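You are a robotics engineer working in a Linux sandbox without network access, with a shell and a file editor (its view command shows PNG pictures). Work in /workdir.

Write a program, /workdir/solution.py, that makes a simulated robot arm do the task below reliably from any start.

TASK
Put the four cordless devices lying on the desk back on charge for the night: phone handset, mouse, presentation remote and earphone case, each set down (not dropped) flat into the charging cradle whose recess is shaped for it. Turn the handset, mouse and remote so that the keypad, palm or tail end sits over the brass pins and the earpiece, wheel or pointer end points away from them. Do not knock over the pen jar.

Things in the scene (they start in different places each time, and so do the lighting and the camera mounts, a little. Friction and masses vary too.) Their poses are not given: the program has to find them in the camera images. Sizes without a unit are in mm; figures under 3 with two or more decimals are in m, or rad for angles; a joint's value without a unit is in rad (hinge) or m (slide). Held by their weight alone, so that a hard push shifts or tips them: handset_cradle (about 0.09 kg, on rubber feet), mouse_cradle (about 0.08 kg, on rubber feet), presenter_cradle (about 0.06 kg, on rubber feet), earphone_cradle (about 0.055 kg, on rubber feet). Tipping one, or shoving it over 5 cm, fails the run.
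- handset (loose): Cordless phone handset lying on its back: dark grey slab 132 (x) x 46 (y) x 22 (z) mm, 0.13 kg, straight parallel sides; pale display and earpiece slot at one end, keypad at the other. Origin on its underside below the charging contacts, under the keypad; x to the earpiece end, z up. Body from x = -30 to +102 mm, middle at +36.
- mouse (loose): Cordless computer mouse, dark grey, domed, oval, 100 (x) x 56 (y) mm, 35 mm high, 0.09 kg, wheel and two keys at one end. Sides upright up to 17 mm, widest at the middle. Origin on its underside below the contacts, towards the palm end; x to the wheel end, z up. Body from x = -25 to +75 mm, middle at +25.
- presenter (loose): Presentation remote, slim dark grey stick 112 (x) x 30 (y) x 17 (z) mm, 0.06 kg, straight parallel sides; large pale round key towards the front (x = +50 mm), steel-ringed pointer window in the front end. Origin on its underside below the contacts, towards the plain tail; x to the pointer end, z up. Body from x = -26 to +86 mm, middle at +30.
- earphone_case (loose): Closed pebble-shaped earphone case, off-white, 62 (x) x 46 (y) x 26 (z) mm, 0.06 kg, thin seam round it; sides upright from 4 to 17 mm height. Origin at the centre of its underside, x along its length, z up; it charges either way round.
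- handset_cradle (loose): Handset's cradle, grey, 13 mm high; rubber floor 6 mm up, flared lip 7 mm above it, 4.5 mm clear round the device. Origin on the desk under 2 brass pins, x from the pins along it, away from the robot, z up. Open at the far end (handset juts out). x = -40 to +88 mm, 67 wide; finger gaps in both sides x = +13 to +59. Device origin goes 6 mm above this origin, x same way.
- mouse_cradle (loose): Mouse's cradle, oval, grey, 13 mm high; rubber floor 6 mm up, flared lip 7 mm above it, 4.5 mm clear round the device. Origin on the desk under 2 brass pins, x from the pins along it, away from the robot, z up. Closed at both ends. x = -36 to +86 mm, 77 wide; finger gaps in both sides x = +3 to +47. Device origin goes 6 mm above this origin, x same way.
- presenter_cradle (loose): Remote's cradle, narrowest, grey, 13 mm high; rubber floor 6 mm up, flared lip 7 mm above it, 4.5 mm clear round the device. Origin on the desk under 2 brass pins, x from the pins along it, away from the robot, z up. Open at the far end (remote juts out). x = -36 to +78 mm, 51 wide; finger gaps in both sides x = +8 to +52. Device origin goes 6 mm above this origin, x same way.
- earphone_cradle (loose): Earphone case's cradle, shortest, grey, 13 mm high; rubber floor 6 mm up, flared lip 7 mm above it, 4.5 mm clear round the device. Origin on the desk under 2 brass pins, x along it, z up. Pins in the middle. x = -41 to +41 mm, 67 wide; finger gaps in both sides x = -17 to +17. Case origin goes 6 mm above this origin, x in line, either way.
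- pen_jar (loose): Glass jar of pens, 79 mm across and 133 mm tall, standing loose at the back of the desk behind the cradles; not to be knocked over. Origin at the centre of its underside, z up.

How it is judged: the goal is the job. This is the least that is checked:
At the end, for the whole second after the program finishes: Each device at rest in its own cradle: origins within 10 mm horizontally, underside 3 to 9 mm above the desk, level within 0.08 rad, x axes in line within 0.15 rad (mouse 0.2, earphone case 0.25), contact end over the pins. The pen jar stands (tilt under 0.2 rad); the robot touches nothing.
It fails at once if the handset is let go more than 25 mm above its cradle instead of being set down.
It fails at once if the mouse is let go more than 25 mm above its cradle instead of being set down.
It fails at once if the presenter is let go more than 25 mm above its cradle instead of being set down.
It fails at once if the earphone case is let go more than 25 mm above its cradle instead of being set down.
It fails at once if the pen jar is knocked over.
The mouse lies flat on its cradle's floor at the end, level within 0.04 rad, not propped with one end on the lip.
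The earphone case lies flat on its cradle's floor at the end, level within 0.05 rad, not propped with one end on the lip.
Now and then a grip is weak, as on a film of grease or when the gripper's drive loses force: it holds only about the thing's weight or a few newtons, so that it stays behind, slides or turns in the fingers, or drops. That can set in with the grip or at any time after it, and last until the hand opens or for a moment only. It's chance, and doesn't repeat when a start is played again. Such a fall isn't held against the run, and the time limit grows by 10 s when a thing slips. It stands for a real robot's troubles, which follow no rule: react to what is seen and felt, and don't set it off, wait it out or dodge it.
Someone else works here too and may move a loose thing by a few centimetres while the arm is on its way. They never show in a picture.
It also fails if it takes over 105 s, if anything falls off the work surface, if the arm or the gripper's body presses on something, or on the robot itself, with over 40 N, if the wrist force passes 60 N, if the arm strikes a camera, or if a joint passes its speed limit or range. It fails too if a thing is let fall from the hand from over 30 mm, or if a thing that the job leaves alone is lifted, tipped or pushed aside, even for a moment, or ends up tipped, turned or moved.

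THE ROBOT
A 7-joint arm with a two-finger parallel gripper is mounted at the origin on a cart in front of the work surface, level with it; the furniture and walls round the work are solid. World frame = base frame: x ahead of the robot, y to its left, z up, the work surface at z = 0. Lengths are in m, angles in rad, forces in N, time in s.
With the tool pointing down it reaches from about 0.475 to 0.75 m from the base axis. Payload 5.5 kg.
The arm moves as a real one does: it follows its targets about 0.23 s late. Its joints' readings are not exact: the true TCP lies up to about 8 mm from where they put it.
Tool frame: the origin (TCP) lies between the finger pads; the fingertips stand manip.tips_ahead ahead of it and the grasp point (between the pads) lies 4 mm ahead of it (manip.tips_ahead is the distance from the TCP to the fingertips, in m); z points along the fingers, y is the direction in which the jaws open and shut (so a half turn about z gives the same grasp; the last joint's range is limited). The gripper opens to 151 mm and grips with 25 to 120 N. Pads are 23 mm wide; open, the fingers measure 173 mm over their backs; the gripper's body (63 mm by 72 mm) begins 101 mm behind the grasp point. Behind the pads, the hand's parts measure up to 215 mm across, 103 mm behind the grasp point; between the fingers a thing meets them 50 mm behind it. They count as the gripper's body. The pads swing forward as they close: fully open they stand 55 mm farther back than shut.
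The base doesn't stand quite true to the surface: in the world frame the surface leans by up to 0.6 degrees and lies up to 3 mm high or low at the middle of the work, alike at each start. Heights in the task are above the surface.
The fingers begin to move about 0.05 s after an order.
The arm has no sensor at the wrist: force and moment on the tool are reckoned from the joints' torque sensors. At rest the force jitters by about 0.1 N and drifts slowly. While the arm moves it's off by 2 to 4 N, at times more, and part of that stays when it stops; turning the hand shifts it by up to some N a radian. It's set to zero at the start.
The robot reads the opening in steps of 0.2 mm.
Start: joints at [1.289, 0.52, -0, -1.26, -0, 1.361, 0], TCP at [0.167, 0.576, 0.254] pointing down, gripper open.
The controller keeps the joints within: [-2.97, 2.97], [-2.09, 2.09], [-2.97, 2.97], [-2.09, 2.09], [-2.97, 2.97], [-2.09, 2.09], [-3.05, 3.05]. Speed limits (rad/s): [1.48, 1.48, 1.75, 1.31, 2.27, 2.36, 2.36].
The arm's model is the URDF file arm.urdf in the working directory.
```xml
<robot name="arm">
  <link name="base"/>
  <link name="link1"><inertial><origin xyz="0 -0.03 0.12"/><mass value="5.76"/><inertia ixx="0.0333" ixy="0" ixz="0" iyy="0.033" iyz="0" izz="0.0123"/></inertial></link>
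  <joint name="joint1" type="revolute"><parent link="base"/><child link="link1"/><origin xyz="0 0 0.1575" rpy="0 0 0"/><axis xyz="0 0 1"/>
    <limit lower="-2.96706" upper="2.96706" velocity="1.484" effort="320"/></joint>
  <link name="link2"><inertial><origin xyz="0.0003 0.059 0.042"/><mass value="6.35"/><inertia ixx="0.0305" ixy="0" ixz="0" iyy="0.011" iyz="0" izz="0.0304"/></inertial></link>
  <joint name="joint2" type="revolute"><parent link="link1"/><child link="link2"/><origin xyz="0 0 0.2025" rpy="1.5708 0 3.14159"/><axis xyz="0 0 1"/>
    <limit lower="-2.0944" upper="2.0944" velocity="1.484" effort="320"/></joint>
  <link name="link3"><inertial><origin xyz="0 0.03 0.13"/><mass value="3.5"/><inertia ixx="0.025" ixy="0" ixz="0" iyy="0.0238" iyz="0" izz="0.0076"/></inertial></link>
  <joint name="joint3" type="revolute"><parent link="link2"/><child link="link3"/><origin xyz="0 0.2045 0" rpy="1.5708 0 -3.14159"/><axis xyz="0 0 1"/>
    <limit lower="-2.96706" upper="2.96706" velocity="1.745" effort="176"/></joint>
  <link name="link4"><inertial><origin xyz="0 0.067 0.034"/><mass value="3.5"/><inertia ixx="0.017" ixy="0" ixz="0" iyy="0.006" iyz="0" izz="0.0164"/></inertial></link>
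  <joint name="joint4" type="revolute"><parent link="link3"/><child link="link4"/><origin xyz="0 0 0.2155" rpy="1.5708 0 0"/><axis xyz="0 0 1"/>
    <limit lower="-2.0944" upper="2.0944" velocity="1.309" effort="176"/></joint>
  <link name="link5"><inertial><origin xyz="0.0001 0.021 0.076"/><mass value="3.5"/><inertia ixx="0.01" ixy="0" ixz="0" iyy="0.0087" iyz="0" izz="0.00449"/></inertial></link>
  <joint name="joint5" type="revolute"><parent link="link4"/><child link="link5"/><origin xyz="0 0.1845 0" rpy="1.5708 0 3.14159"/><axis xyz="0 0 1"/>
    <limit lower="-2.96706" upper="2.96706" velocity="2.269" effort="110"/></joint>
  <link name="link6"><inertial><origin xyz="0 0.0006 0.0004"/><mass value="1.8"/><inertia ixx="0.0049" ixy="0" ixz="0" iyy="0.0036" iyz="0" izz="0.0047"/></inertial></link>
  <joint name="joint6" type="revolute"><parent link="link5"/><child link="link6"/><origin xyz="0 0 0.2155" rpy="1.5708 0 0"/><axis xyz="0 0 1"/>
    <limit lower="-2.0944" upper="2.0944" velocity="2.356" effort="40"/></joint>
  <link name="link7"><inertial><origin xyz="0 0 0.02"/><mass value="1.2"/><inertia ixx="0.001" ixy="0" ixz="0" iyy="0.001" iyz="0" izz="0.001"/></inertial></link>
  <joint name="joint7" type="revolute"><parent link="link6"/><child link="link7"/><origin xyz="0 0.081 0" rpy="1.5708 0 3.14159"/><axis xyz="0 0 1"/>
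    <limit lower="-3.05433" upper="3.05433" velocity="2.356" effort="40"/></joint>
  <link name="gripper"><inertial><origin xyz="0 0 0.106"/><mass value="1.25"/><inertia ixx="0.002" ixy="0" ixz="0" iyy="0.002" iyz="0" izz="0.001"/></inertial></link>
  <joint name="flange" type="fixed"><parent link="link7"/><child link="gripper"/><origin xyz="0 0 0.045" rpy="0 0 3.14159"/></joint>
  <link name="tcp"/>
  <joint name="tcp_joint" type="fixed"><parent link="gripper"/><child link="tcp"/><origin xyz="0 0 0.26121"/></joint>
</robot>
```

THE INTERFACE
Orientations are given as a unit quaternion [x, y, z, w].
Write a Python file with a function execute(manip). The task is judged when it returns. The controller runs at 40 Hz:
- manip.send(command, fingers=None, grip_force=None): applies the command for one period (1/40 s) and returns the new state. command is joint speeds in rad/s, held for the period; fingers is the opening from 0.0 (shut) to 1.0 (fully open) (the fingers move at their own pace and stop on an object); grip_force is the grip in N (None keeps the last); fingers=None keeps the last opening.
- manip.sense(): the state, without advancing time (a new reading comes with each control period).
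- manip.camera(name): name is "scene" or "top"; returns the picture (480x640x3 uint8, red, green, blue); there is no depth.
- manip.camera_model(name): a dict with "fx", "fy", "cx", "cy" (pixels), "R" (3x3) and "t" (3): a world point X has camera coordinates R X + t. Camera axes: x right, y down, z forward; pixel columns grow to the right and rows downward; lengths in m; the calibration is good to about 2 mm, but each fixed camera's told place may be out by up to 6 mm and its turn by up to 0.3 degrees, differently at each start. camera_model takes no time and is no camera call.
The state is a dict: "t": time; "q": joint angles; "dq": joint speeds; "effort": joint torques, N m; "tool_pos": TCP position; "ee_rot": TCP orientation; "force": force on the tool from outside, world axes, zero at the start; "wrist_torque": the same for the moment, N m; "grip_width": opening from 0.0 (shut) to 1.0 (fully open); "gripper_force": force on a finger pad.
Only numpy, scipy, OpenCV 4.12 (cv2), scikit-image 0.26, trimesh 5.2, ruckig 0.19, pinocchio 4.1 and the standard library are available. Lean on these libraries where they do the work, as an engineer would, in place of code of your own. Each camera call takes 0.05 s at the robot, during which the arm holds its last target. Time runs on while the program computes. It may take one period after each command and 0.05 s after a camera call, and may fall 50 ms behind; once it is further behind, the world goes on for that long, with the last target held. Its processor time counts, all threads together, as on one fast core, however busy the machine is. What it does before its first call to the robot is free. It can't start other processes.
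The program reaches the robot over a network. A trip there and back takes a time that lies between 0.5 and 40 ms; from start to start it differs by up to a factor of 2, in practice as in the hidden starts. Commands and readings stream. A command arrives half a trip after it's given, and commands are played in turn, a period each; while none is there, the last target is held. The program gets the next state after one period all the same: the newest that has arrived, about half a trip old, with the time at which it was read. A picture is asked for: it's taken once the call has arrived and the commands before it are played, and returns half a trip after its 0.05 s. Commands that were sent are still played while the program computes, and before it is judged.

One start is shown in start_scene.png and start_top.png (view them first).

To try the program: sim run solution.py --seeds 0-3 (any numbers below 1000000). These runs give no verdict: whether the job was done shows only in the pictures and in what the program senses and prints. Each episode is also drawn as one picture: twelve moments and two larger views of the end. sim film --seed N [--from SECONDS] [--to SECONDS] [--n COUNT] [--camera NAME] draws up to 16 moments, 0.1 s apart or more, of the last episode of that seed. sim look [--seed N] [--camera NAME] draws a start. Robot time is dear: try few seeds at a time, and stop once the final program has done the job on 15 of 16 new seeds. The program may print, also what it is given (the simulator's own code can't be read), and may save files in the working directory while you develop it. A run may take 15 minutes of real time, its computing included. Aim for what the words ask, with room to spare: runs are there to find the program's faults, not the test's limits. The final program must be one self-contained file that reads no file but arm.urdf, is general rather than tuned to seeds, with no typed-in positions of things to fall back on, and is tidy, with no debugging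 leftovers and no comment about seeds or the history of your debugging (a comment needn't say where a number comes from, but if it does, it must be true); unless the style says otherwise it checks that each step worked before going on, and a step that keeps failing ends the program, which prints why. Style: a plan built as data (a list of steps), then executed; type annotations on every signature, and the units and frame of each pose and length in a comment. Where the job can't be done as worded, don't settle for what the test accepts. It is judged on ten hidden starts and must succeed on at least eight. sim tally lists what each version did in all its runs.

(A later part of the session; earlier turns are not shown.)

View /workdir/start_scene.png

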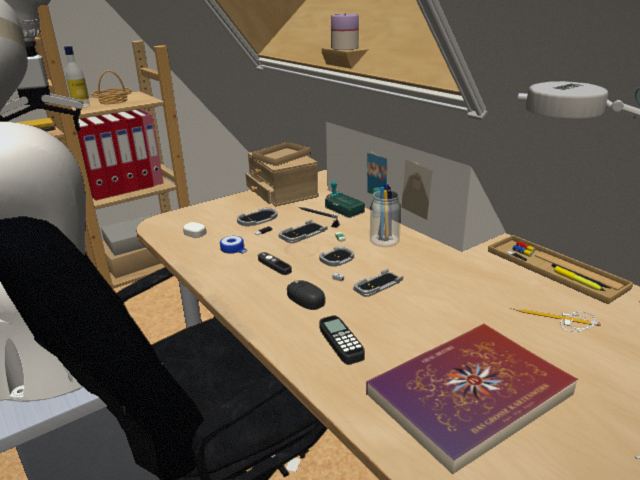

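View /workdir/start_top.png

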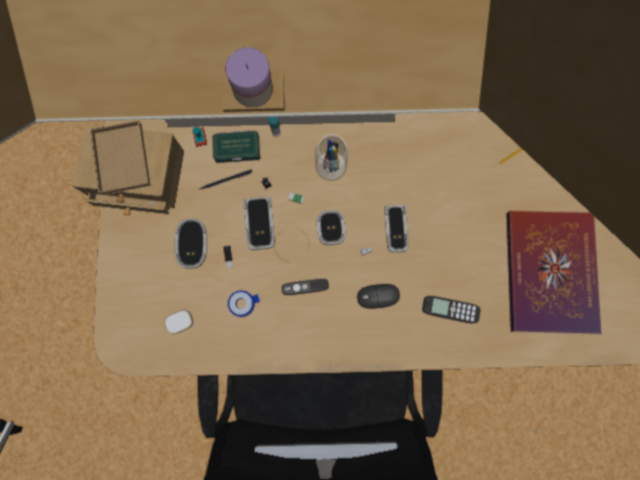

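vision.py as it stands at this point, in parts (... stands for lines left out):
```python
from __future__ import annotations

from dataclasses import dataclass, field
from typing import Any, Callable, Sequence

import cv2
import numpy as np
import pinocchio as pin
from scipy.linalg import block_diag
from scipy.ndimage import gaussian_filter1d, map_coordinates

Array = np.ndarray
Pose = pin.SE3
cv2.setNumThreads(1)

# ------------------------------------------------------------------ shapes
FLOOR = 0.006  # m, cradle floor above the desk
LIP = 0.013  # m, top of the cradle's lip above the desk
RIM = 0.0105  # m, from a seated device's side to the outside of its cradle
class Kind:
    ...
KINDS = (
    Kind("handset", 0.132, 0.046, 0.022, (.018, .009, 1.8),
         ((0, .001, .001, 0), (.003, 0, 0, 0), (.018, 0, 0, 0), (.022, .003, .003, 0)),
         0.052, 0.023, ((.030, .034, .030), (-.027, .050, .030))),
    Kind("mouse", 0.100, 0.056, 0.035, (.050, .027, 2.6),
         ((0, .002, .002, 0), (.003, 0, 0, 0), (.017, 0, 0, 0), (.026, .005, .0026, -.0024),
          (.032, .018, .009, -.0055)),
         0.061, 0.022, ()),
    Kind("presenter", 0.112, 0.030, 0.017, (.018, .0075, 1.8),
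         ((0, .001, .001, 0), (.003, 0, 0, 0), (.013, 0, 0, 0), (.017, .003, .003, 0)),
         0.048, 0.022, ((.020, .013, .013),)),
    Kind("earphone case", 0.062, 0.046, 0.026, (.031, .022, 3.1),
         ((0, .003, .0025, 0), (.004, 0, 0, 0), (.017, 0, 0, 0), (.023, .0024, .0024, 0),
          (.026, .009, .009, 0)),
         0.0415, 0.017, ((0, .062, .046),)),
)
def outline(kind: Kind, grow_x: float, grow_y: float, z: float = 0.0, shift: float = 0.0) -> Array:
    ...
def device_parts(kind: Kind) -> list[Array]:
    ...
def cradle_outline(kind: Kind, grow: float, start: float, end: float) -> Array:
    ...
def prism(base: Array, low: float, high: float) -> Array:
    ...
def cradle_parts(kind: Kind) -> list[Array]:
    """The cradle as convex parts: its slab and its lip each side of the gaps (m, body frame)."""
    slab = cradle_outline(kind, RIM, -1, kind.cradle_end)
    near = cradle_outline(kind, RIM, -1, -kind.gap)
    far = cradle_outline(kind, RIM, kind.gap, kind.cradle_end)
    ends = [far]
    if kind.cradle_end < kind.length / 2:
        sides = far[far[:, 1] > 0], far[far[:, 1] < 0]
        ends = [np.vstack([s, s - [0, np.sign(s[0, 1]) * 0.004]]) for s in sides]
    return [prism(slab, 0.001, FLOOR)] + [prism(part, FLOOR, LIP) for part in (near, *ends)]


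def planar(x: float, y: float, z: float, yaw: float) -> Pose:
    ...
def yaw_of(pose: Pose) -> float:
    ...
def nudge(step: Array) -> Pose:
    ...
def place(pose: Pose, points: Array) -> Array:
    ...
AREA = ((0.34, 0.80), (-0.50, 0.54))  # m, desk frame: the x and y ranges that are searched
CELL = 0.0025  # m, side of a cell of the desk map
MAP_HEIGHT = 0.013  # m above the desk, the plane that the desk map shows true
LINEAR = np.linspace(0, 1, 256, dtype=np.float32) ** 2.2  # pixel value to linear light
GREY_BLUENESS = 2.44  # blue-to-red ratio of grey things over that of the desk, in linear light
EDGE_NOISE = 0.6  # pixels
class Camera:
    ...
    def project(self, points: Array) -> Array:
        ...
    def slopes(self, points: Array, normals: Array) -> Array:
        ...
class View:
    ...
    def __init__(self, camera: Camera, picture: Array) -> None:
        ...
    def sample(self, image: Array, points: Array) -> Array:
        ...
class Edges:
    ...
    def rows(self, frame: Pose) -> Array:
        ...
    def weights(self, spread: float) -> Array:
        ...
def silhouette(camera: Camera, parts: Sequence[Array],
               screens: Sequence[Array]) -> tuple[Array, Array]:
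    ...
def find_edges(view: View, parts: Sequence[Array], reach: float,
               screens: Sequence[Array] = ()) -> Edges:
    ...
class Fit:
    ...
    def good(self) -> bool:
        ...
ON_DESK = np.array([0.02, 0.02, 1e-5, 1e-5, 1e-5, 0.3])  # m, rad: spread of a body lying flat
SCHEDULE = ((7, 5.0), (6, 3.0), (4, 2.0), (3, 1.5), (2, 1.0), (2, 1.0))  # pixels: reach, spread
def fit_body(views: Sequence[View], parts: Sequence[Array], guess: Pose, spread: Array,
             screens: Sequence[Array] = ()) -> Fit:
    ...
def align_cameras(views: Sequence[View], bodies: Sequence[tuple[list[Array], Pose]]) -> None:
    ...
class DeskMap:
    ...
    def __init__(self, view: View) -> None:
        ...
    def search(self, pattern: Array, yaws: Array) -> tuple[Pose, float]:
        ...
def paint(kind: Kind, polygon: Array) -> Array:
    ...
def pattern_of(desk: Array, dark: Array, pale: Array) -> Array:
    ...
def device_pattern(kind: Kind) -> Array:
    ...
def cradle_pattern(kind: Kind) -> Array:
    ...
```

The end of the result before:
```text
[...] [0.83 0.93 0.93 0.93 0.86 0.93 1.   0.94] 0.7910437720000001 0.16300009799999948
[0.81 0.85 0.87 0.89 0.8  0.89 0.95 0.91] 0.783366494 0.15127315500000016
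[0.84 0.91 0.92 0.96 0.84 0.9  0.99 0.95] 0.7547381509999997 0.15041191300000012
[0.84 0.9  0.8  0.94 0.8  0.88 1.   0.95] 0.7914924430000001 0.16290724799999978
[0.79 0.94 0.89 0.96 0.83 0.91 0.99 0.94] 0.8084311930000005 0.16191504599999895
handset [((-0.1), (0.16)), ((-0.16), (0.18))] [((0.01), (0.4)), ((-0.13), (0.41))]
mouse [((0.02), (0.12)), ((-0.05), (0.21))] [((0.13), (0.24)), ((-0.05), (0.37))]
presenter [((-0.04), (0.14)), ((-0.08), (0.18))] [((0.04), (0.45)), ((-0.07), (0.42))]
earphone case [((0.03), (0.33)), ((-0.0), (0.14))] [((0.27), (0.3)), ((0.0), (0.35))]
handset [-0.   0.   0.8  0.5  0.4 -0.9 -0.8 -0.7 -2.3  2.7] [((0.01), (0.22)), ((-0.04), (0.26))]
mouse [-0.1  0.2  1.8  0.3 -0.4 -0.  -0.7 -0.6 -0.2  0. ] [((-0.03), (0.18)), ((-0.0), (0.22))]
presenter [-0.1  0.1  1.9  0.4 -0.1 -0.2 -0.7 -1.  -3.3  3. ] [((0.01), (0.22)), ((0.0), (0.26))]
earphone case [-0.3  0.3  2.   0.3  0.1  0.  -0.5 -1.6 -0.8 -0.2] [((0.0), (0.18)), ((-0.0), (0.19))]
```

```bash
cd /workdir; export OMP_NUM_THREADS=1; python3 - <<'E'
s=open('vision.py').read()
s=s.replace("-1, -kind.gap)","-1, -kind.gap - 0.002)").replace("RIM, kind.gap, kind.cradle_end)","RIM, kind.gap + 0.002, kind.cradle_end)").replace("prism(slab, 0.001, FLOOR)] + [prism(part, FLOOR, LIP) for","prism(slab, 0.0014, FLOOR)] + [prism(p, FLOOR, LIP - 0.0006) for").replace("for part in (near, *ends)","for p in (near, *ends)")
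s=s.replace("from scipy.linalg import block_diag\n","from ruckig import InputParameter, Ruckig, Trajectory\n")
open('vision.py','w').write(s)
E
cat > arm.py <<'E'


# ------------------------------------------------------------------ arm

PERIOD = 1 / 40  # s
MAX_OPENING = 0.151  # m
LINK = 0.0795  # m, the link on which each pad swings
PAD = (0.023, 0.011)  # m, a fingertip's width and thickness
GRIP_FORCE = 30.0  # N
TOUCH_SPEED = 0.007  # m/s
TOUCH_FORCE = 4.0  # N
MAX_TWIST = 2.98  # rad, hand heading from the arm's bearing
FINGERS_DOWN = Pose(np.diag([1.0, -1.0, -1.0]), np.zeros(3))  # the TCP in the hand frame
FREE_JOINTS = [0, 1, 3, 4, 5, 6]  # the elbow stays up
# Limits on bearing (rad), radius (m), height (m), twist (rad) and pitch (rad), per s, s^2, s^3.
SPEED = (0.9, 0.25, 0.22, 1.8, 0.6)
ACCELERATION = (2.0, 0.8, 0.8, 5.0, 2.0)
JERK = (12.0, 6.0, 6.0, 30.0, 12.0)


class StepFailed(Exception):
    """A step's check did not pass."""


def wrap(angle: float) -> float:
    """An angle (rad) brought into -pi..pi."""
    return (angle + np.pi) % (2 * np.pi) - np.pi


def polar(pose: Pose) -> Array:
    """Bearing, radius, height, twist and pitch (rad, m) of a hand pose about the base axis."""
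    x, y, z = pose.translation
    _, pitch, yaw = pin.rpy.matrixToRpy(pose.rotation)
    bearing = np.arctan2(y, x)
    twist = np.clip(wrap(yaw - bearing), -MAX_TWIST, MAX_TWIST)
    return np.array([bearing, np.hypot(x, y), z, twist, pitch])


def from_polar(values: Sequence[float]) -> Pose:
    """The inverse of `polar` (m, rad, the same frame)."""
    bearing, radius, z, twist, pitch = values
    return Pose(pin.rpy.rpyToMatrix(0, pitch, bearing + twist),
                np.array([radius * np.cos(bearing), radius * np.sin(bearing), z]))


def raised(pose: Pose, height: float) -> Pose:
    """A pose moved up by `height` (m, its parent frame)."""
    return Pose(pose.rotation, pose.translation + [0, 0, height])


class Arm:
    """Moves the hand in the desk frame, learning how that differs from the base frame."""

    def __init__(self, manip: Any) -> None:
        self.manip = manip
        self.model = pin.buildModelFromUrdf("arm.urdf")
        self.data = self.model.createData()
        self.tcp = self.model.getFrameId("tcp")
        self.state = manip.sense()
        self.target = np.array(self.state["q"])  # rad, the joint target that the commands add up to
        self.opening = MAX_OPENING  # m, as ordered
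        # Errors: joint zeros (rad), shift (m), turn (rad) and scale of the desk frame.
        self.errors = np.zeros(14)
        self.doubt = np.diag(np.array([0.003] * 7 + [0.006] * 3 + [0.007] * 3 + [0.005]) ** 2)

    def forward(self, q: Array) -> Pose:
        """The hand's pose (m, base frame) for joint angles (rad)."""
        pin.framesForwardKinematics(self.model, self.data, q)
        return self.data.oMf[self.tcp] * FINGERS_DOWN

    def jacobian(self, q: Array) -> Array:
        return pin.computeFrameJacobian(self.model, self.data, q, self.tcp, pin.LOCAL_WORLD_ALIGNED)

    def inverse(self, pose: Pose, q: Array) -> Array:
        """Joint angles (rad) near q for a hand pose (m, base frame)."""
        q = q.copy()
        for _ in range(40):
            now = self.forward(q)
            error = np.r_[pose.translation - now.translation,
                          pin.log3(pose.rotation @ now.rotation.T)]
            if np.linalg.norm(error) < 1e-5:
                return q
            step = np.linalg.solve(self.jacobian(q)[:, FREE_JOINTS], error)
            q[FREE_JOINTS] += step / max(1.0, 2 * np.abs(step).max())
        raise StepFailed("the pose is out of reach")

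    def influence(self, q: Array) -> Array:
        """How each error moves the hand (3 x 14, m in the desk frame) at joint angles q (rad)."""
        arm = self.forward(q).translation - [np.mean(AREA[0]), np.mean(AREA[1]), 0]
        return np.c_[self.jacobian(q)[:3], np.eye(3), -pin.skew(arm), arm]

    def corrected(self, q: Array) -> Pose:
        """The hand's pose (m, desk frame) for joint angles (rad)."""
        pose = self.forward(q)
        return Pose(pose.rotation, pose.translation + self.influence(q) @ self.errors)

    def learn(self, q: Array, position: Array, spread: Array) -> None:
        """Kalman update: at q (rad) the hand was at position +- spread (m, desk frame)."""
        rows = self.influence(q)
        gain = self.doubt @ rows.T @ np.linalg.inv(rows @ self.doubt @ rows.T + np.diag(spread ** 2))
        self.errors = self.errors + gain @ (position - self.corrected(q).translation)
        self.doubt = self.doubt - gain @ rows @ self.doubt

    def height_doubt(self) -> float:
        """Standard deviation of the hand's height (m, desk frame) where it is now."""
        row = self.influence(self.target)[2]
        return float(np.sqrt(row @ self.doubt @ row))

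    @property
    def hand(self) -> Pose:
        """The hand as last read (m, desk frame)."""
        return self.corrected(np.array(self.state["q"]))

    @property
    def goal(self) -> Pose:
        """The hand as last ordered (m, desk frame)."""
        return self.corrected(self.target)

    @property
    def width(self) -> float:
        """The opening as last read (m)."""
        return self.state["grip_width"] * MAX_OPENING

    def tip_depth(self, width: float) -> float:
        """How far the fingertips stand below the hand's origin (m) at an opening (m)."""
        return self.manip.tips_ahead - LINK + float(np.sqrt(LINK ** 2 - (width / 2) ** 2))

    def command(self, q: Array) -> None:
        """Step the joint target to q (rad) in one period."""
        self.state = self.manip.send((q - self.target) / PERIOD, grip_force=GRIP_FORCE,
                                     fingers=self.opening / MAX_OPENING)
        self.target = q

    def settle(self, tolerance: float = 0.0004) -> None:
        """Wait until the hand is within `tolerance` (m) of its target."""
        for _ in range(60):
            self.command(self.target)
            if np.linalg.norm(self.hand.translation - self.goal.translation) < tolerance:
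                return
        raise StepFailed("the arm does not reach its target")

    def path(self, pose: Pose) -> list[Array]:
        """Joint targets (rad), one a period, that take the hand to a pose (m, desk frame)."""
        start, end = polar(self.forward(self.target)), polar(pose)
        q = self.target + [end[0] - start[0], 0, 0, 0, 0, 0, start[3] - end[3]]
        offset = self.influence(self.inverse(from_polar(end), q)) @ self.errors
        request = InputParameter(5)
        request.current_position = start
        request.target_position = polar(Pose(pose.rotation, pose.translation - offset))
        request.max_velocity, request.max_acceleration, request.max_jerk = SPEED, ACCELERATION, JERK
        request.synchronization = Synchronization.Phase
        trajectory = Trajectory(5)
        Ruckig(5).calculate(request, trajectory)
        for pace in (1.0, 0.7, 0.4):
            path = [self.target]
            count = int(trajectory.duration / pace / PERIOD) + 1
            for t in np.linspace(0, trajectory.duration, count + 1)[1:]:
                path.append(self.inverse(from_polar(trajectory.at_time(t)[0]), path[-1]))
            if np.any(np.abs(path) > self.model.upperPositionLimit - 0.02):
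                break
            if np.all(np.abs(np.diff(path, axis=0)) < 0.85 * PERIOD * self.model.velocityLimit):
                return path[1:]
        raise StepFailed("the move would pass a joint's limits")

    def move(self, pose: Pose) -> None:
        """Move the hand's target to a pose (m, desk frame)."""
        for q in self.path(pose):
            self.command(q)

    def touch(self, depth: float) -> Array | None:
        """Creep down by at most `depth` (m); the joint angles (rad) at contact, if there is one."""
        self.settle(0.001)
        resting = self.state["force"][2]
        start = self.forward(self.target)
        drops = np.arange(0, depth, TOUCH_SPEED * PERIOD)
        for drop in np.r_[drops, np.full(12, depth)]:
            self.command(self.inverse(raised(start, -drop), self.target))
            if self.state["force"][2] - resting > TOUCH_FORCE:
                contact = np.array(self.state["q"])
                # The arm lags its target: a brief pull upwards stops it pressing on.
                for lift in (0.001, 0.002, 0.001, 0.0002):
                    self.command(self.inverse(raised(self.forward(contact), lift), self.target))
                return contact
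        return None

    def set_fingers(self, opening: float) -> None:
        """Order an opening (m) and wait until the fingers stand still."""
        self.opening = opening
        widths = []
        while len(widths) < 8 or (np.ptp(widths[-4:]) > 0.0003 and len(widths) < 100):
            self.command(self.target)
            widths.append(self.width)
E
sed -i 's/import InputParameter, Ruckig, Trajectory/import InputParameter, Ruckig, Synchronization, Trajectory/' vision.py
cat vision.py arm.py > probe3.py; cat >> probe3.py <<'E'

import pickle,time
def cam(m): return Camera(np.array([[m['fx'],0,m['cx']],[0,m['fy'],m['cy']],[0,0,1]]),Pose(m['R'],m['t']))
def execute(manip):
    A=Arm(manip);d={c:[manip.camera(c)] for c in('top','scene')}
    for c in('top','scene'): d[c+'_m']=manip.camera_model(c)
    M=DeskMap(View(cam(d['top_m']),d['top'][0]));S=View(cam(d['scene_m']),d['scene'][0])
    free=cv2.distanceTransform(np.uint8(M.shares[...,0]>.6),cv2.DIST_L2,3)*CELL
    back=S.sample(cv2.distanceTransform(np.uint8(S.wood>.6),cv2.DIST_L2,3),M.cells.reshape(-1,3)).reshape(free.shape)
    A.opening=0;d['T']=[];fn=f'data/c_{time.time():.3f}.pkl'
    for x,y,yaw in [(.54,.3,0),(.66,.22,0),(.58,.05,0),(.68,-.1,0),(.62,-.28,0),(.5,-.25,1.57),(.5,.1,1.57),(.45,.3,1.57)]:
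        c=np.linalg.norm(M.cells[...,:2]-[x,y],axis=2)+(free<.033)+(back<9)+(np.linalg.norm(M.cells[...,:2],axis=2)<.47)+(M.cells[...,0]>.7)
        p=M.cells.reshape(-1,3)[c.argmin()]
        A.move(planar(p[0],p[1],.09,yaw));m=min(.014,3*A.height_doubt()+.002);A.move(planar(p[0],p[1],.022+m,yaw))
        q=A.touch(.03);pre=A.corrected(q).translation
        A.learn(q,np.r_[pre[:2],.022],np.array([1,1,.0004]))
        A.settle(.0002);im=manip.camera('scene')
        d['T'].append((q,manip.sense(),im));print(A.state['t'],pre.round(4),m,A.state['force'].round(1))
        A.move(planar(p[0],p[1],.09,yaw))
        pickle.dump(d,open(fn,'wb'))
E
sim run probe3.py --seeds 1-3
```

```text
seed 1: stopped at 14.64 s: the arm or the gripper's body pressed on something with over 40 N (arm wrist2 on skylight_c12) (14.64 s)
  peaks (forces smoothed over 0.04 s; joint_speed as a share of its limit): {'wrist_N': 18.46, 'joint_speed': 0.65}
  printed:
    4.4583 [0.525  0.295  0.0263] 0.014 [-7.5  1.2  6.6]
    8.1 [0.66   0.22   0.0243] 0.005731491770419735 [-4.9 -0.2  5.1]
    12.225 [0.58  0.05  0.022] 0.006154620740089874 [-5.7 -0.5  8.3]
seed 2: stopped at 17.72 s: the arm or the gripper's body pressed on something with over 40 N (arm wrist2 on skylight_c28) (17.72 s)
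  peaks (forces smoothed over 0.04 s; joint_speed as a share of its limit): {'wrist_N': 16.94, 'joint_speed': 0.68}; upsets: ['handset was moved 19 mm at 14.0 s']
  printed:
    4.375 [0.535  0.335  0.0264] 0.014 [-2.  -2.5  6.1]
    8.0583 [0.6725 0.2325 0.0244] 0.005986395854546359 [-3.2 -1.6  4.1]
    12.3 [0.58   0.05   0.0217] 0.006467006831650061 [-2.5 -2.3  6.4]
    16.0417 [ 0.6676 -0.1075  0.0226] 0.004344980872438495 [-4.   0.1  5.6]
seed 3: stopped at 17.72 s: the arm or the gripper's body pressed on something with over 40 N (arm wrist2 on skylight_c28) (17.72 s)
  peaks (forces smoothed over 0.04 s; joint_speed as a share of its limit): {'wrist_N': 20.24, 'joint_speed': 0.64}; upsets: ['handset was moved 25 mm at 2.3 s']
  printed:
    4.45 [0.515  0.305  0.0262] 0.014 [-3.1 -3.4  6.8]
    8.1167 [0.66   0.22   0.0245] 0.005981249211804156 [-2.2 -3.3  4.9]
    12.3 [0.5725 0.0375 0.022 ] 0.0064386202782596895 [-3.  -1.9  7.5]
    16.0417 [ 0.6801 -0.1     0.0226] 0.004338031522352102 [-2.1 -2.4  4.8]
seed 1 drawn, picture: /workdir/pics/film_13_1.png
seed 2 drawn, picture: /workdir/pics/film_13_2.png
seed 3 drawn, picture: /workdir/pics/film_13_3.png
3 run
```

View /workdir/pics/film_13_1.png

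View /workdir/pics/film_13_3.png

View /workdir/pics/look_1.png

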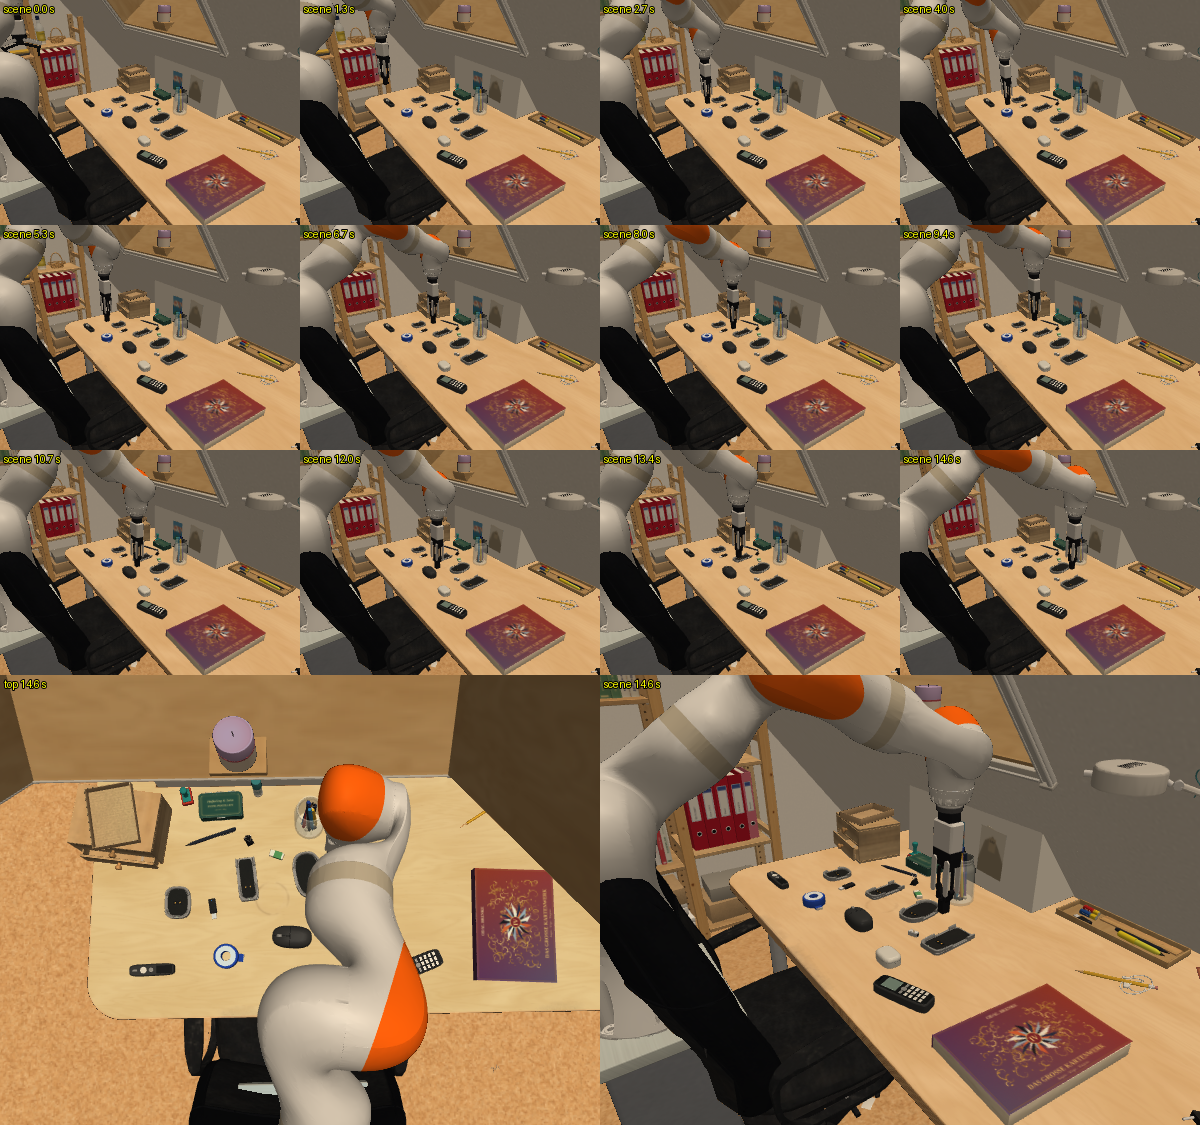

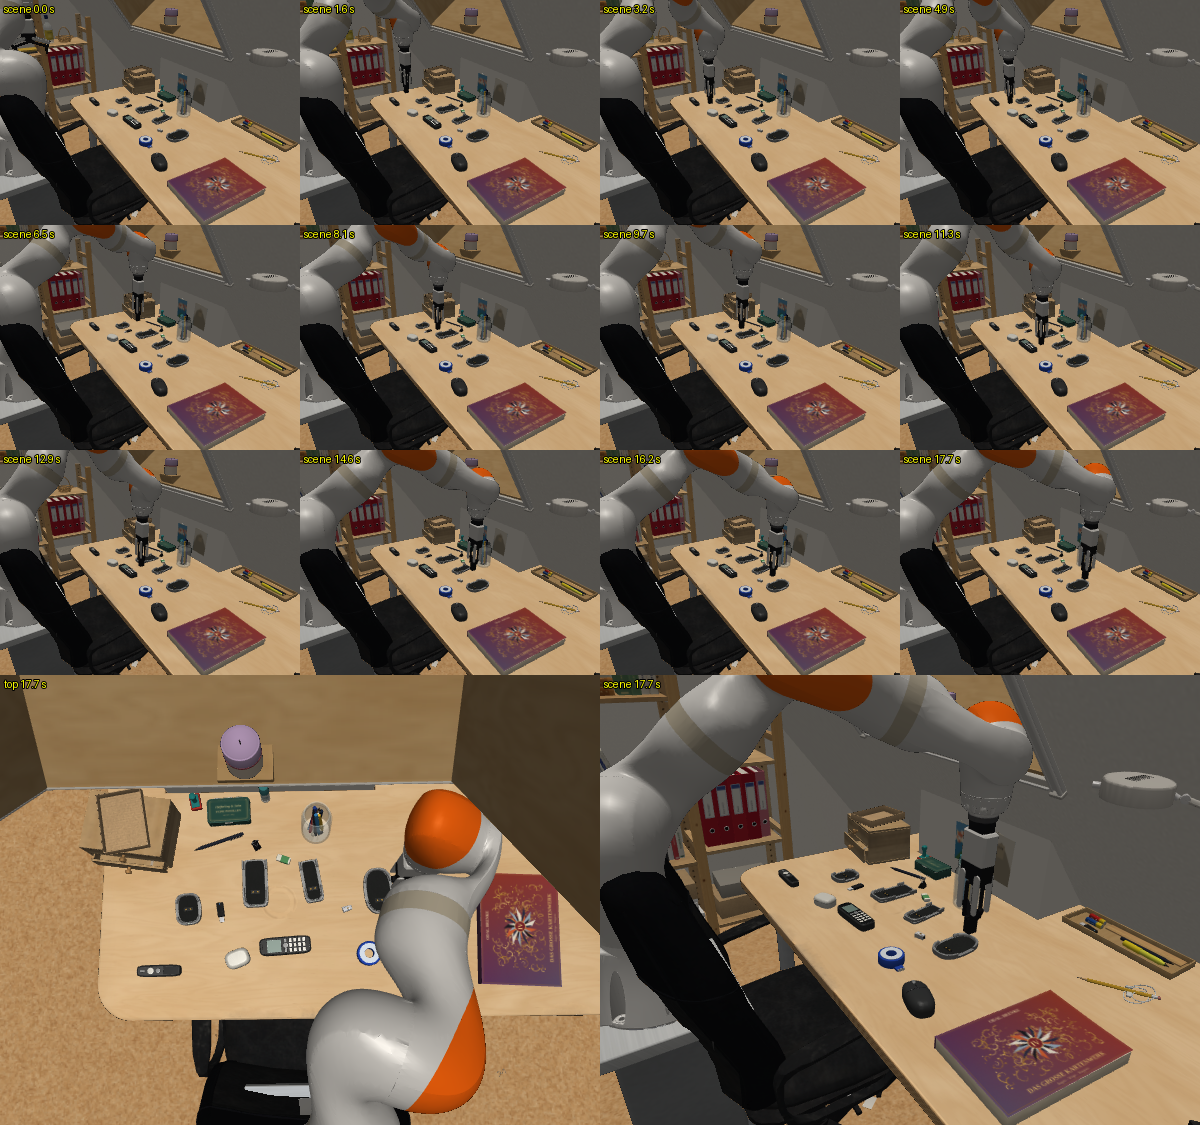

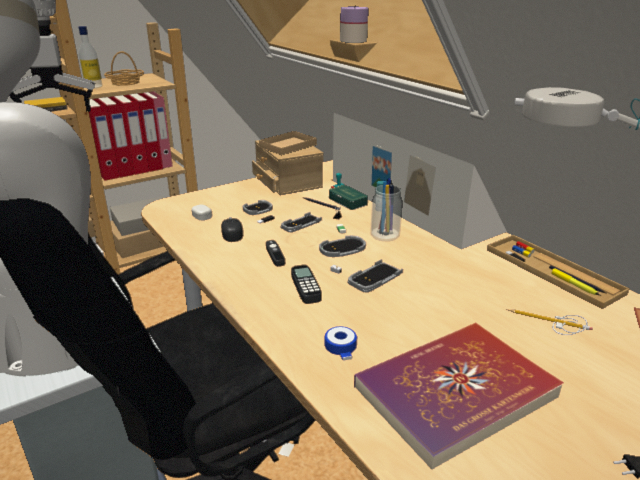

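```bash
cd /workdir; cat > t7.py <<'E'
import pickle,glob
from vision import *
D=pickle.load(open('data/fits.pkl','rb'));fs=sorted(glob.glob('data/p_*.pkl'))
d=pickle.load(open(fs[2],'rb'))
s=cv2.resize(d['scene'][0][0:260,180:640,::-1],None,fx=4,fy=4,interpolation=cv2.INTER_CUBIC)
t=cv2.resize(cv2.convertScaleAbs(d['top'][0][0:280,:,::-1],alpha=1.6),None,fx=2.875,fy=2.875,interpolation=cv2.INTER_CUBIC)
cv2.imwrite('pics/a.png',np.vstack([s,t]))
E
python3 t7.py
```

View /workdir/pics/a.png

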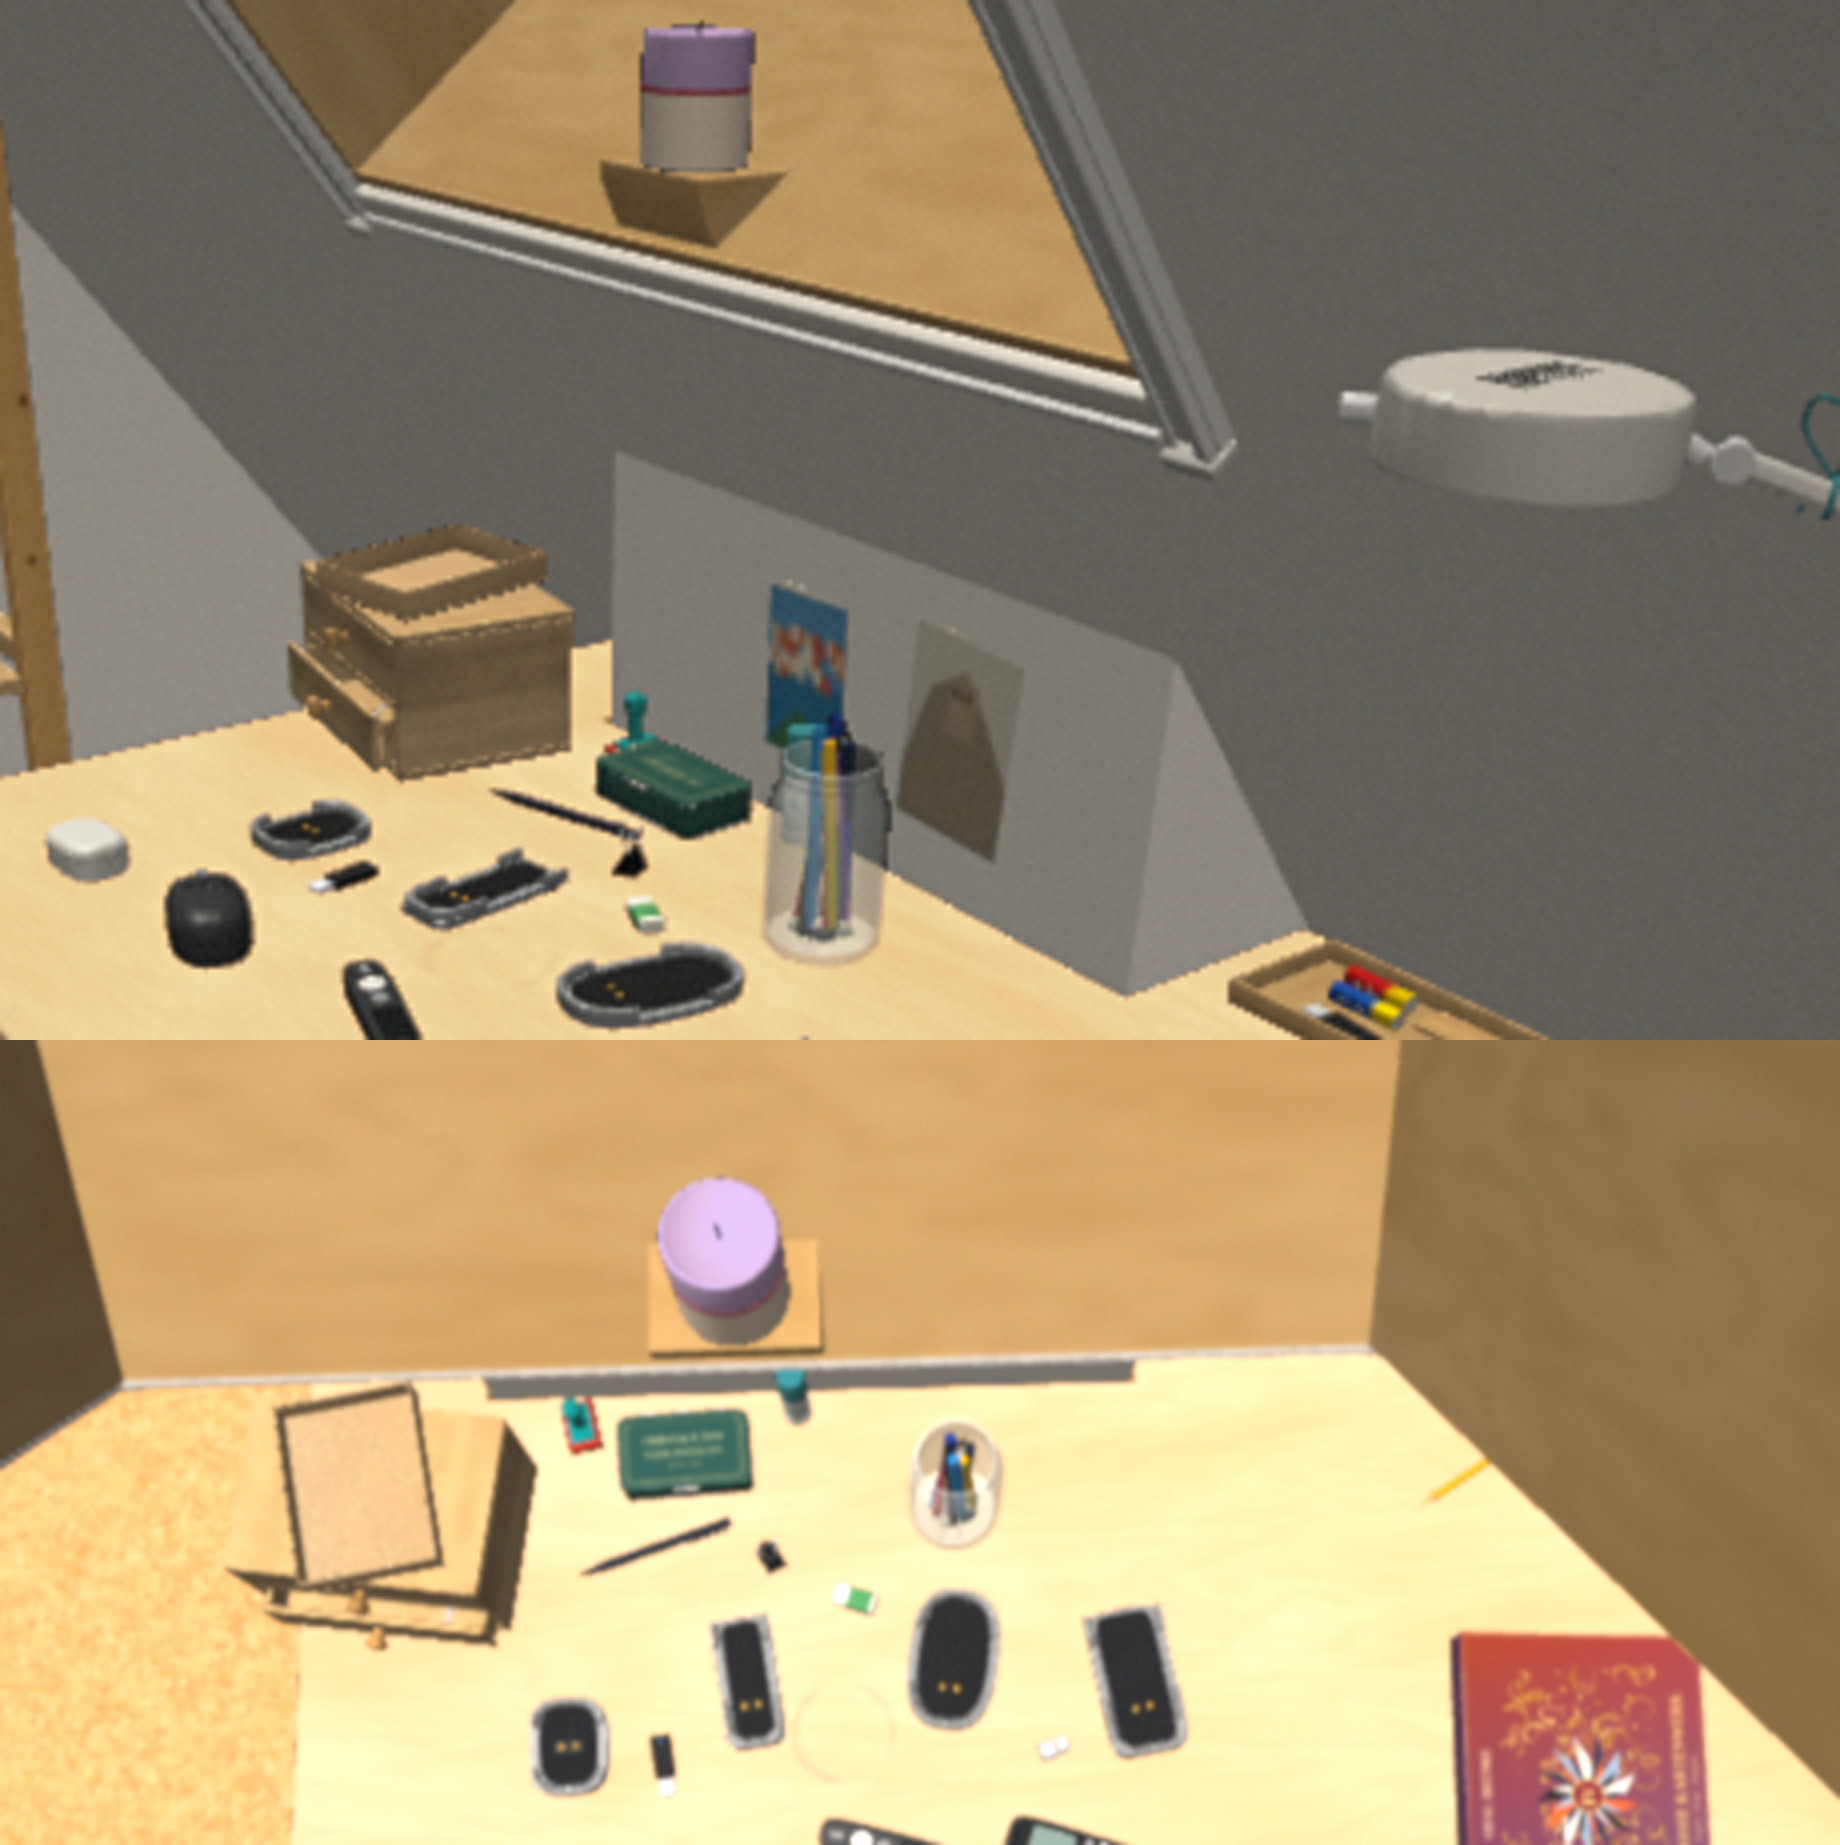

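```bash
cd /workdir; cat > t7.py <<'E'
import pickle,glob
from vision import *
np.set_printoptions(precision=3,suppress=True)
D=pickle.load(open('data/fits.pkl','rb'));T,S=[v.camera for v in D[2][0]]
def P(c): return c.matrix@c.pose.homogeneous[:3]
s=lambda u,v:np.array([(u+.5)/4-.5+180,(v+.5)/4-.5]);t=lambda u,v:np.array([(u+.5)/2.875-.5,(v-1040+.5)/2.875-.5])
def tri(a,b):
    X=cv2.triangulatePoints(P(S),P(T),a,b).ravel();X=X[:3]/X[3];print(X,S.project(X[None])-a,T.project(X[None])-b)
def onp(c,u,ax,val):
    o=c.pose.inverse();d=o.rotation@np.linalg.solve(c.matrix,np.r_[u,1]);return o.translation+d*(val-o.translation[ax])/d[ax]
tri(s(357,180),t(123,1382))
tri(s(1140,378),t(1372,1348))
tri(s(700,25),t(717,1232))
tri(s(787,173),t(818,1241))
tri(s(603,163),t(650,1353))
tri(s(400,778),t(510,1628))
tri(s(398,643),t(478,1595))
a=onp(S,s(1128,997),2,0);print(a,onp(S,s(1175,662),1,a[1]),onp(S,s(1308,930),2,0))
for y in (-.27,-.3,-.33): print(y,onp(S,s(1140,378),1,y),onp(S,s(970,0),1,y),onp(S,s(1160,455),1,y),onp(T,t(1840,1795),1,y))
print(onp(S,s(1128,997),2,0))
E
python3 t7.py; python3 - <<'E'
import pickle,glob,numpy as np
for f in sorted(glob.glob('/workdir/data/c_*.pkl')):
    print([t[1]['tool_pos'].round(3) for t in pickle.load(open(f,'rb'))['T']])
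E
```

```text
[0.762 0.486 0.421] [[ 0.026 -0.004]] [[-0.018  0.037]]
[ 0.763 -0.271  0.42 ] [[-0.172  0.067]] [[ 0.114 -0.145]]
[0.784 0.111 0.549] [[-0.484  0.138]] [[ 0.385 -0.594]]
[0.817 0.062 0.471] [[-0.035  0.01 ]] [[ 0.026 -0.039]]
[0.751 0.159 0.47 ] [[-0.27   0.065]] [[ 0.191 -0.324]]
[0.707 0.353 0.005] [[-0.16   0.024]] [[ 0.079 -0.168]]
[0.708 0.351 0.114] [[-0.26  0.04]] [[ 0.137 -0.287]]
[ 0.92  -0.193  0.   ] [ 0.917 -0.193  0.224] [ 1.092 -0.194  0.   ]
-0.27 [ 0.765 -0.27   0.42 ] [ 0.631 -0.27   0.589] [ 0.787 -0.27   0.38 ] [ 0.431 -0.27   0.847]
-0.3 [ 0.73 -0.3   0.43] [ 0.602 -0.3    0.592] [ 0.751 -0.3    0.391] [ 0.437 -0.3    0.795]
-0.33 [ 0.695 -0.33   0.44 ] [ 0.573 -0.33   0.594] [ 0.716 -0.33   0.403] [ 0.444 -0.33   0.744]
[ 0.92  -0.193  0.   ]
[array([0.525, 0.295, 0.026]), array([0.66 , 0.22 , 0.029]), array([0.581, 0.05 , 0.028])]
[array([0.515, 0.305, 0.026]), array([0.66 , 0.22 , 0.029]), array([0.573, 0.038, 0.028]), array([ 0.681, -0.1  ,  0.03 ])]
[array([0.535, 0.335, 0.027]), array([0.673, 0.233, 0.029]), array([0.581, 0.05 , 0.028]), array([ 0.668, -0.108,  0.03 ])]
```

```bash
cd /workdir; export OMP_NUM_THREADS=1; cat > t8.py <<'E'
import pickle,glob
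from vision import *
from scipy.optimize import least_squares
np.set_printoptions(precision=3,suppress=True)
D=pickle.load(open('data/fits.pkl','rb'));fs=sorted(glob.glob('data/p_*.pkl'))
I=[cv2.cvtColor(pickle.load(open(f,'rb'))['scene'][0],cv2.COLOR_RGB2GRAY) for f in fs]
def track(u,v,h,w):
    T=I[2][v-h:v+h+1,u-w:u+w+1];o=[]
    for im in I:
        r=cv2.matchTemplate(im[v-h-35:v+h+36,u-w-35:u+w+36],T,cv2.TM_CCOEFF_NORMED);r=cv2.resize(r,None,fx=8,fy=8,interpolation=cv2.INTER_CUBIC)
        _,s,_,p=cv2.minMaxLoc(r);o.append((np.array(p)+.5)/8-.5-35+[u,v])
    return np.array(o)
L=track(545,104,20,35);K=track(478,108,12,12)
C=[v[0][1].camera for v in D]
Xk=np.array([[.765,-.29,.39]])
e=np.array([K[i]-C[i].project(Xk)[0] for i in range(8)]);e-=e.mean(0);print(e.T)
r=least_squares(lambda X:np.concatenate([C[i].project(X[None])[0]+e[i]-L[i] for i in range(8)]),[.6,-.5,.45]);print(r.x,r.fun, np.sqrt(np.diag(np.linalg.inv(r.jac.T@r.jac)))*r.fun.std())
E
python3 t8.py
cat vision.py arm.py > lib.py; cat > t9.py <<'E'
import pickle,glob
from lib import *
np.set_printoptions(precision=1,suppress=True)
def cam(m): return Camera(np.array([[m['fx'],0,m['cx']],[0,m['fy'],m['cy']],[0,0,1]]),Pose(m['R'],m['t']))
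class Mn:
    tips_ahead=.022
    def sense(s):return {'q':np.zeros(7)}
def box(a,b,lo,hi): return prism(np.array([[-a,-b],[a,-b],[a,b],[-a,b]])/2,lo,hi)
ims=[]
for f in sorted(glob.glob('data/c_*.pkl')):
    d=pickle.load(open(f,'rb'))
    V=[View(cam(d[c+'_m']),d[c][0]) for c in('top','scene')];M=DeskMap(V[0]);B=[]
    for k in KINDS:
        B.append((device_parts(k),M.search(device_pattern(k),np.arange(0,np.pi,np.pi/15))[0]));B.append((cradle_parts(k),M.search(cradle_pattern(k),np.arange(-.6,.61,.15))[0]))
    B=[(a,fit_body(V[:1],a,p,ON_DESK).pose) for a,p in B];align_cameras(V,B)
    A=Arm(Mn());print(f)
    for q,s,im in d['T']:
        v=View(V[1].camera,im);h=A.forward(s['q']);up=h.translation[2]-A.forward(q).translation[2]
        g=Pose(h.rotation,np.r_[h.translation[:2],.022+up]);o=[]
        for dims in ((.023,.022),(.023,.018),(.023,.014),(.025,.018)):
            parts=[box(*dims,-.022,.004)];scr=[place(g,box(.05,.05,.012,.05))]
            F=fit_body([v],parts,g,np.array([.01,.01,1e-5,1e-5,1e-5,1e-5]),scr)
            e=find_edges(v,[place(F.pose,parts[0])],2,scr);o.append((F.matched,round(float(e.gaps.mean()),2),round(float(e.gaps.std()),2)))
            if dims==(.023,.018):G=F
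        F=G
        pos=np.r_[F.pose.translation[:2],.022]
        print('raw',(pos-A.forward(q).translation)*1e3,'innov',(pos-A.corrected(q).translation)*1e3,o)
        A.learn(q,pos,np.array([.0006,.0008,.0003]))
        u=v.camera.project(F.pose.translation[None])[0].astype(int)-[20,28]
        i2=cv2.resize(im[u[1]:u[1]+48,u[0]:u[0]+40,::-1],None,fx=8,fy=8,interpolation=cv2.INTER_CUBIC)
        for p in (v.camera.project(silhouette(v.camera,[place(F.pose,box(.023,.018,-.022,.004))],scr)[0])-u+.5)*8-.5: cv2.circle(i2,tuple(p.round().astype(int)),1,(0,0,255),-1)
        ims.append(i2)
cv2.imwrite('pics/a.png',np.vstack([np.hstack(ims[:5]),np.hstack(ims[5:10])]))
E
python3 t9.py
```

View /workdir/pics/a.png

```text
[[ 1.742 -1.308  0.236  1.813 -0.267 -2.328 -0.336  0.448]
 [-0.539 -0.931 -0.893  0.509  0.833  0.344  0.91  -0.233]]
[ 0.622 -0.536  0.473] [-0.477  0.919  0.643  1.077 -0.106  0.099 -0.78  -0.627  0.263 -0.443
  1.574 -0.327  0.084 -0.793 -1.249  0.142] [0.017 0.011 0.004]
data/c_1799222756.739.pkl
raw [-8.2  2.8 -4.3] innov [-8.2  2.8 -4.3] [(18, -0.06, 0.11), (18, 0.09, 0.17), (18, 0.26, 0.31), (19, -0.1, 0.22)]
raw [-7.8  6.1 -6.6] innov [-0.   2.7 -2.3] [(17, -0.05, 0.13), (16, 0.14, 0.19), (17, 0.35, 0.36), (18, -0.01, 0.15)]
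raw [-6.8  7.2 -6. ] innov [-0.8  1.6 -0. ] [(19, -0.01, 0.11), (17, 0.19, 0.26), (17, 0.32, 0.56), (19, -0.01, 0.21)]
data/c_1799222756.744.pkl
raw [-6.5 -4.6 -4.2] innov [-6.5 -4.6 -4.2] [(18, 0.06, 0.09), (17, 0.19, 0.22), (16, 0.36, 0.4), (18, 0.01, 0.21)]
raw [-7.3 -1.7 -6.5] innov [-0.9  2.2 -2.4] [(18, -0.04, 0.09), (17, 0.15, 0.17), (17, 0.36, 0.42), (18, -0.02, 0.2)]
raw [-5.6 -1.  -5.9] innov [0.5 0.2 0. ] [(20, -0.12, 0.17), (19, 0.08, 0.13), (19, 0.31, 0.34), (20, -0.1, 0.19)]
raw [-4.6  2.4 -8.3] innov [ 0.5  1.5 -0.4] [(20, -0.13, 0.2), (19, 0.12, 0.2), (14, 0.43, 0.57), (19, -0.02, 0.2)]
data/c_1799222756.762.pkl
raw [-4.5  1.1 -4.4] innov [-4.5  1.1 -4.4] [(17, -0.01, 0.12), (17, 0.11, 0.23), (15, 0.25, 0.38), (17, -0.07, 0.23)]
raw [-4.4  4.3 -6.7] innov [-0.2  2.8 -2.4] [(17, -0.04, 0.12), (16, 0.1, 0.27), (16, 0.31, 0.43), (17, -0.05, 0.24)]
raw [-2.6  5.1 -6. ] innov [0.2 1.  0.3] [(18, 0.02, 0.11), (17, 0.19, 0.27), (13, 0.42, 0.5), (18, 0.04, 0.18)]
raw [-1.7  8.  -8.2] innov [-0.2  1.2 -0.4] [(17, -0.11, 0.16), (16, 0.08, 0.2), (12, 0.35, 0.59), (17, -0.04, 0.21)]
```

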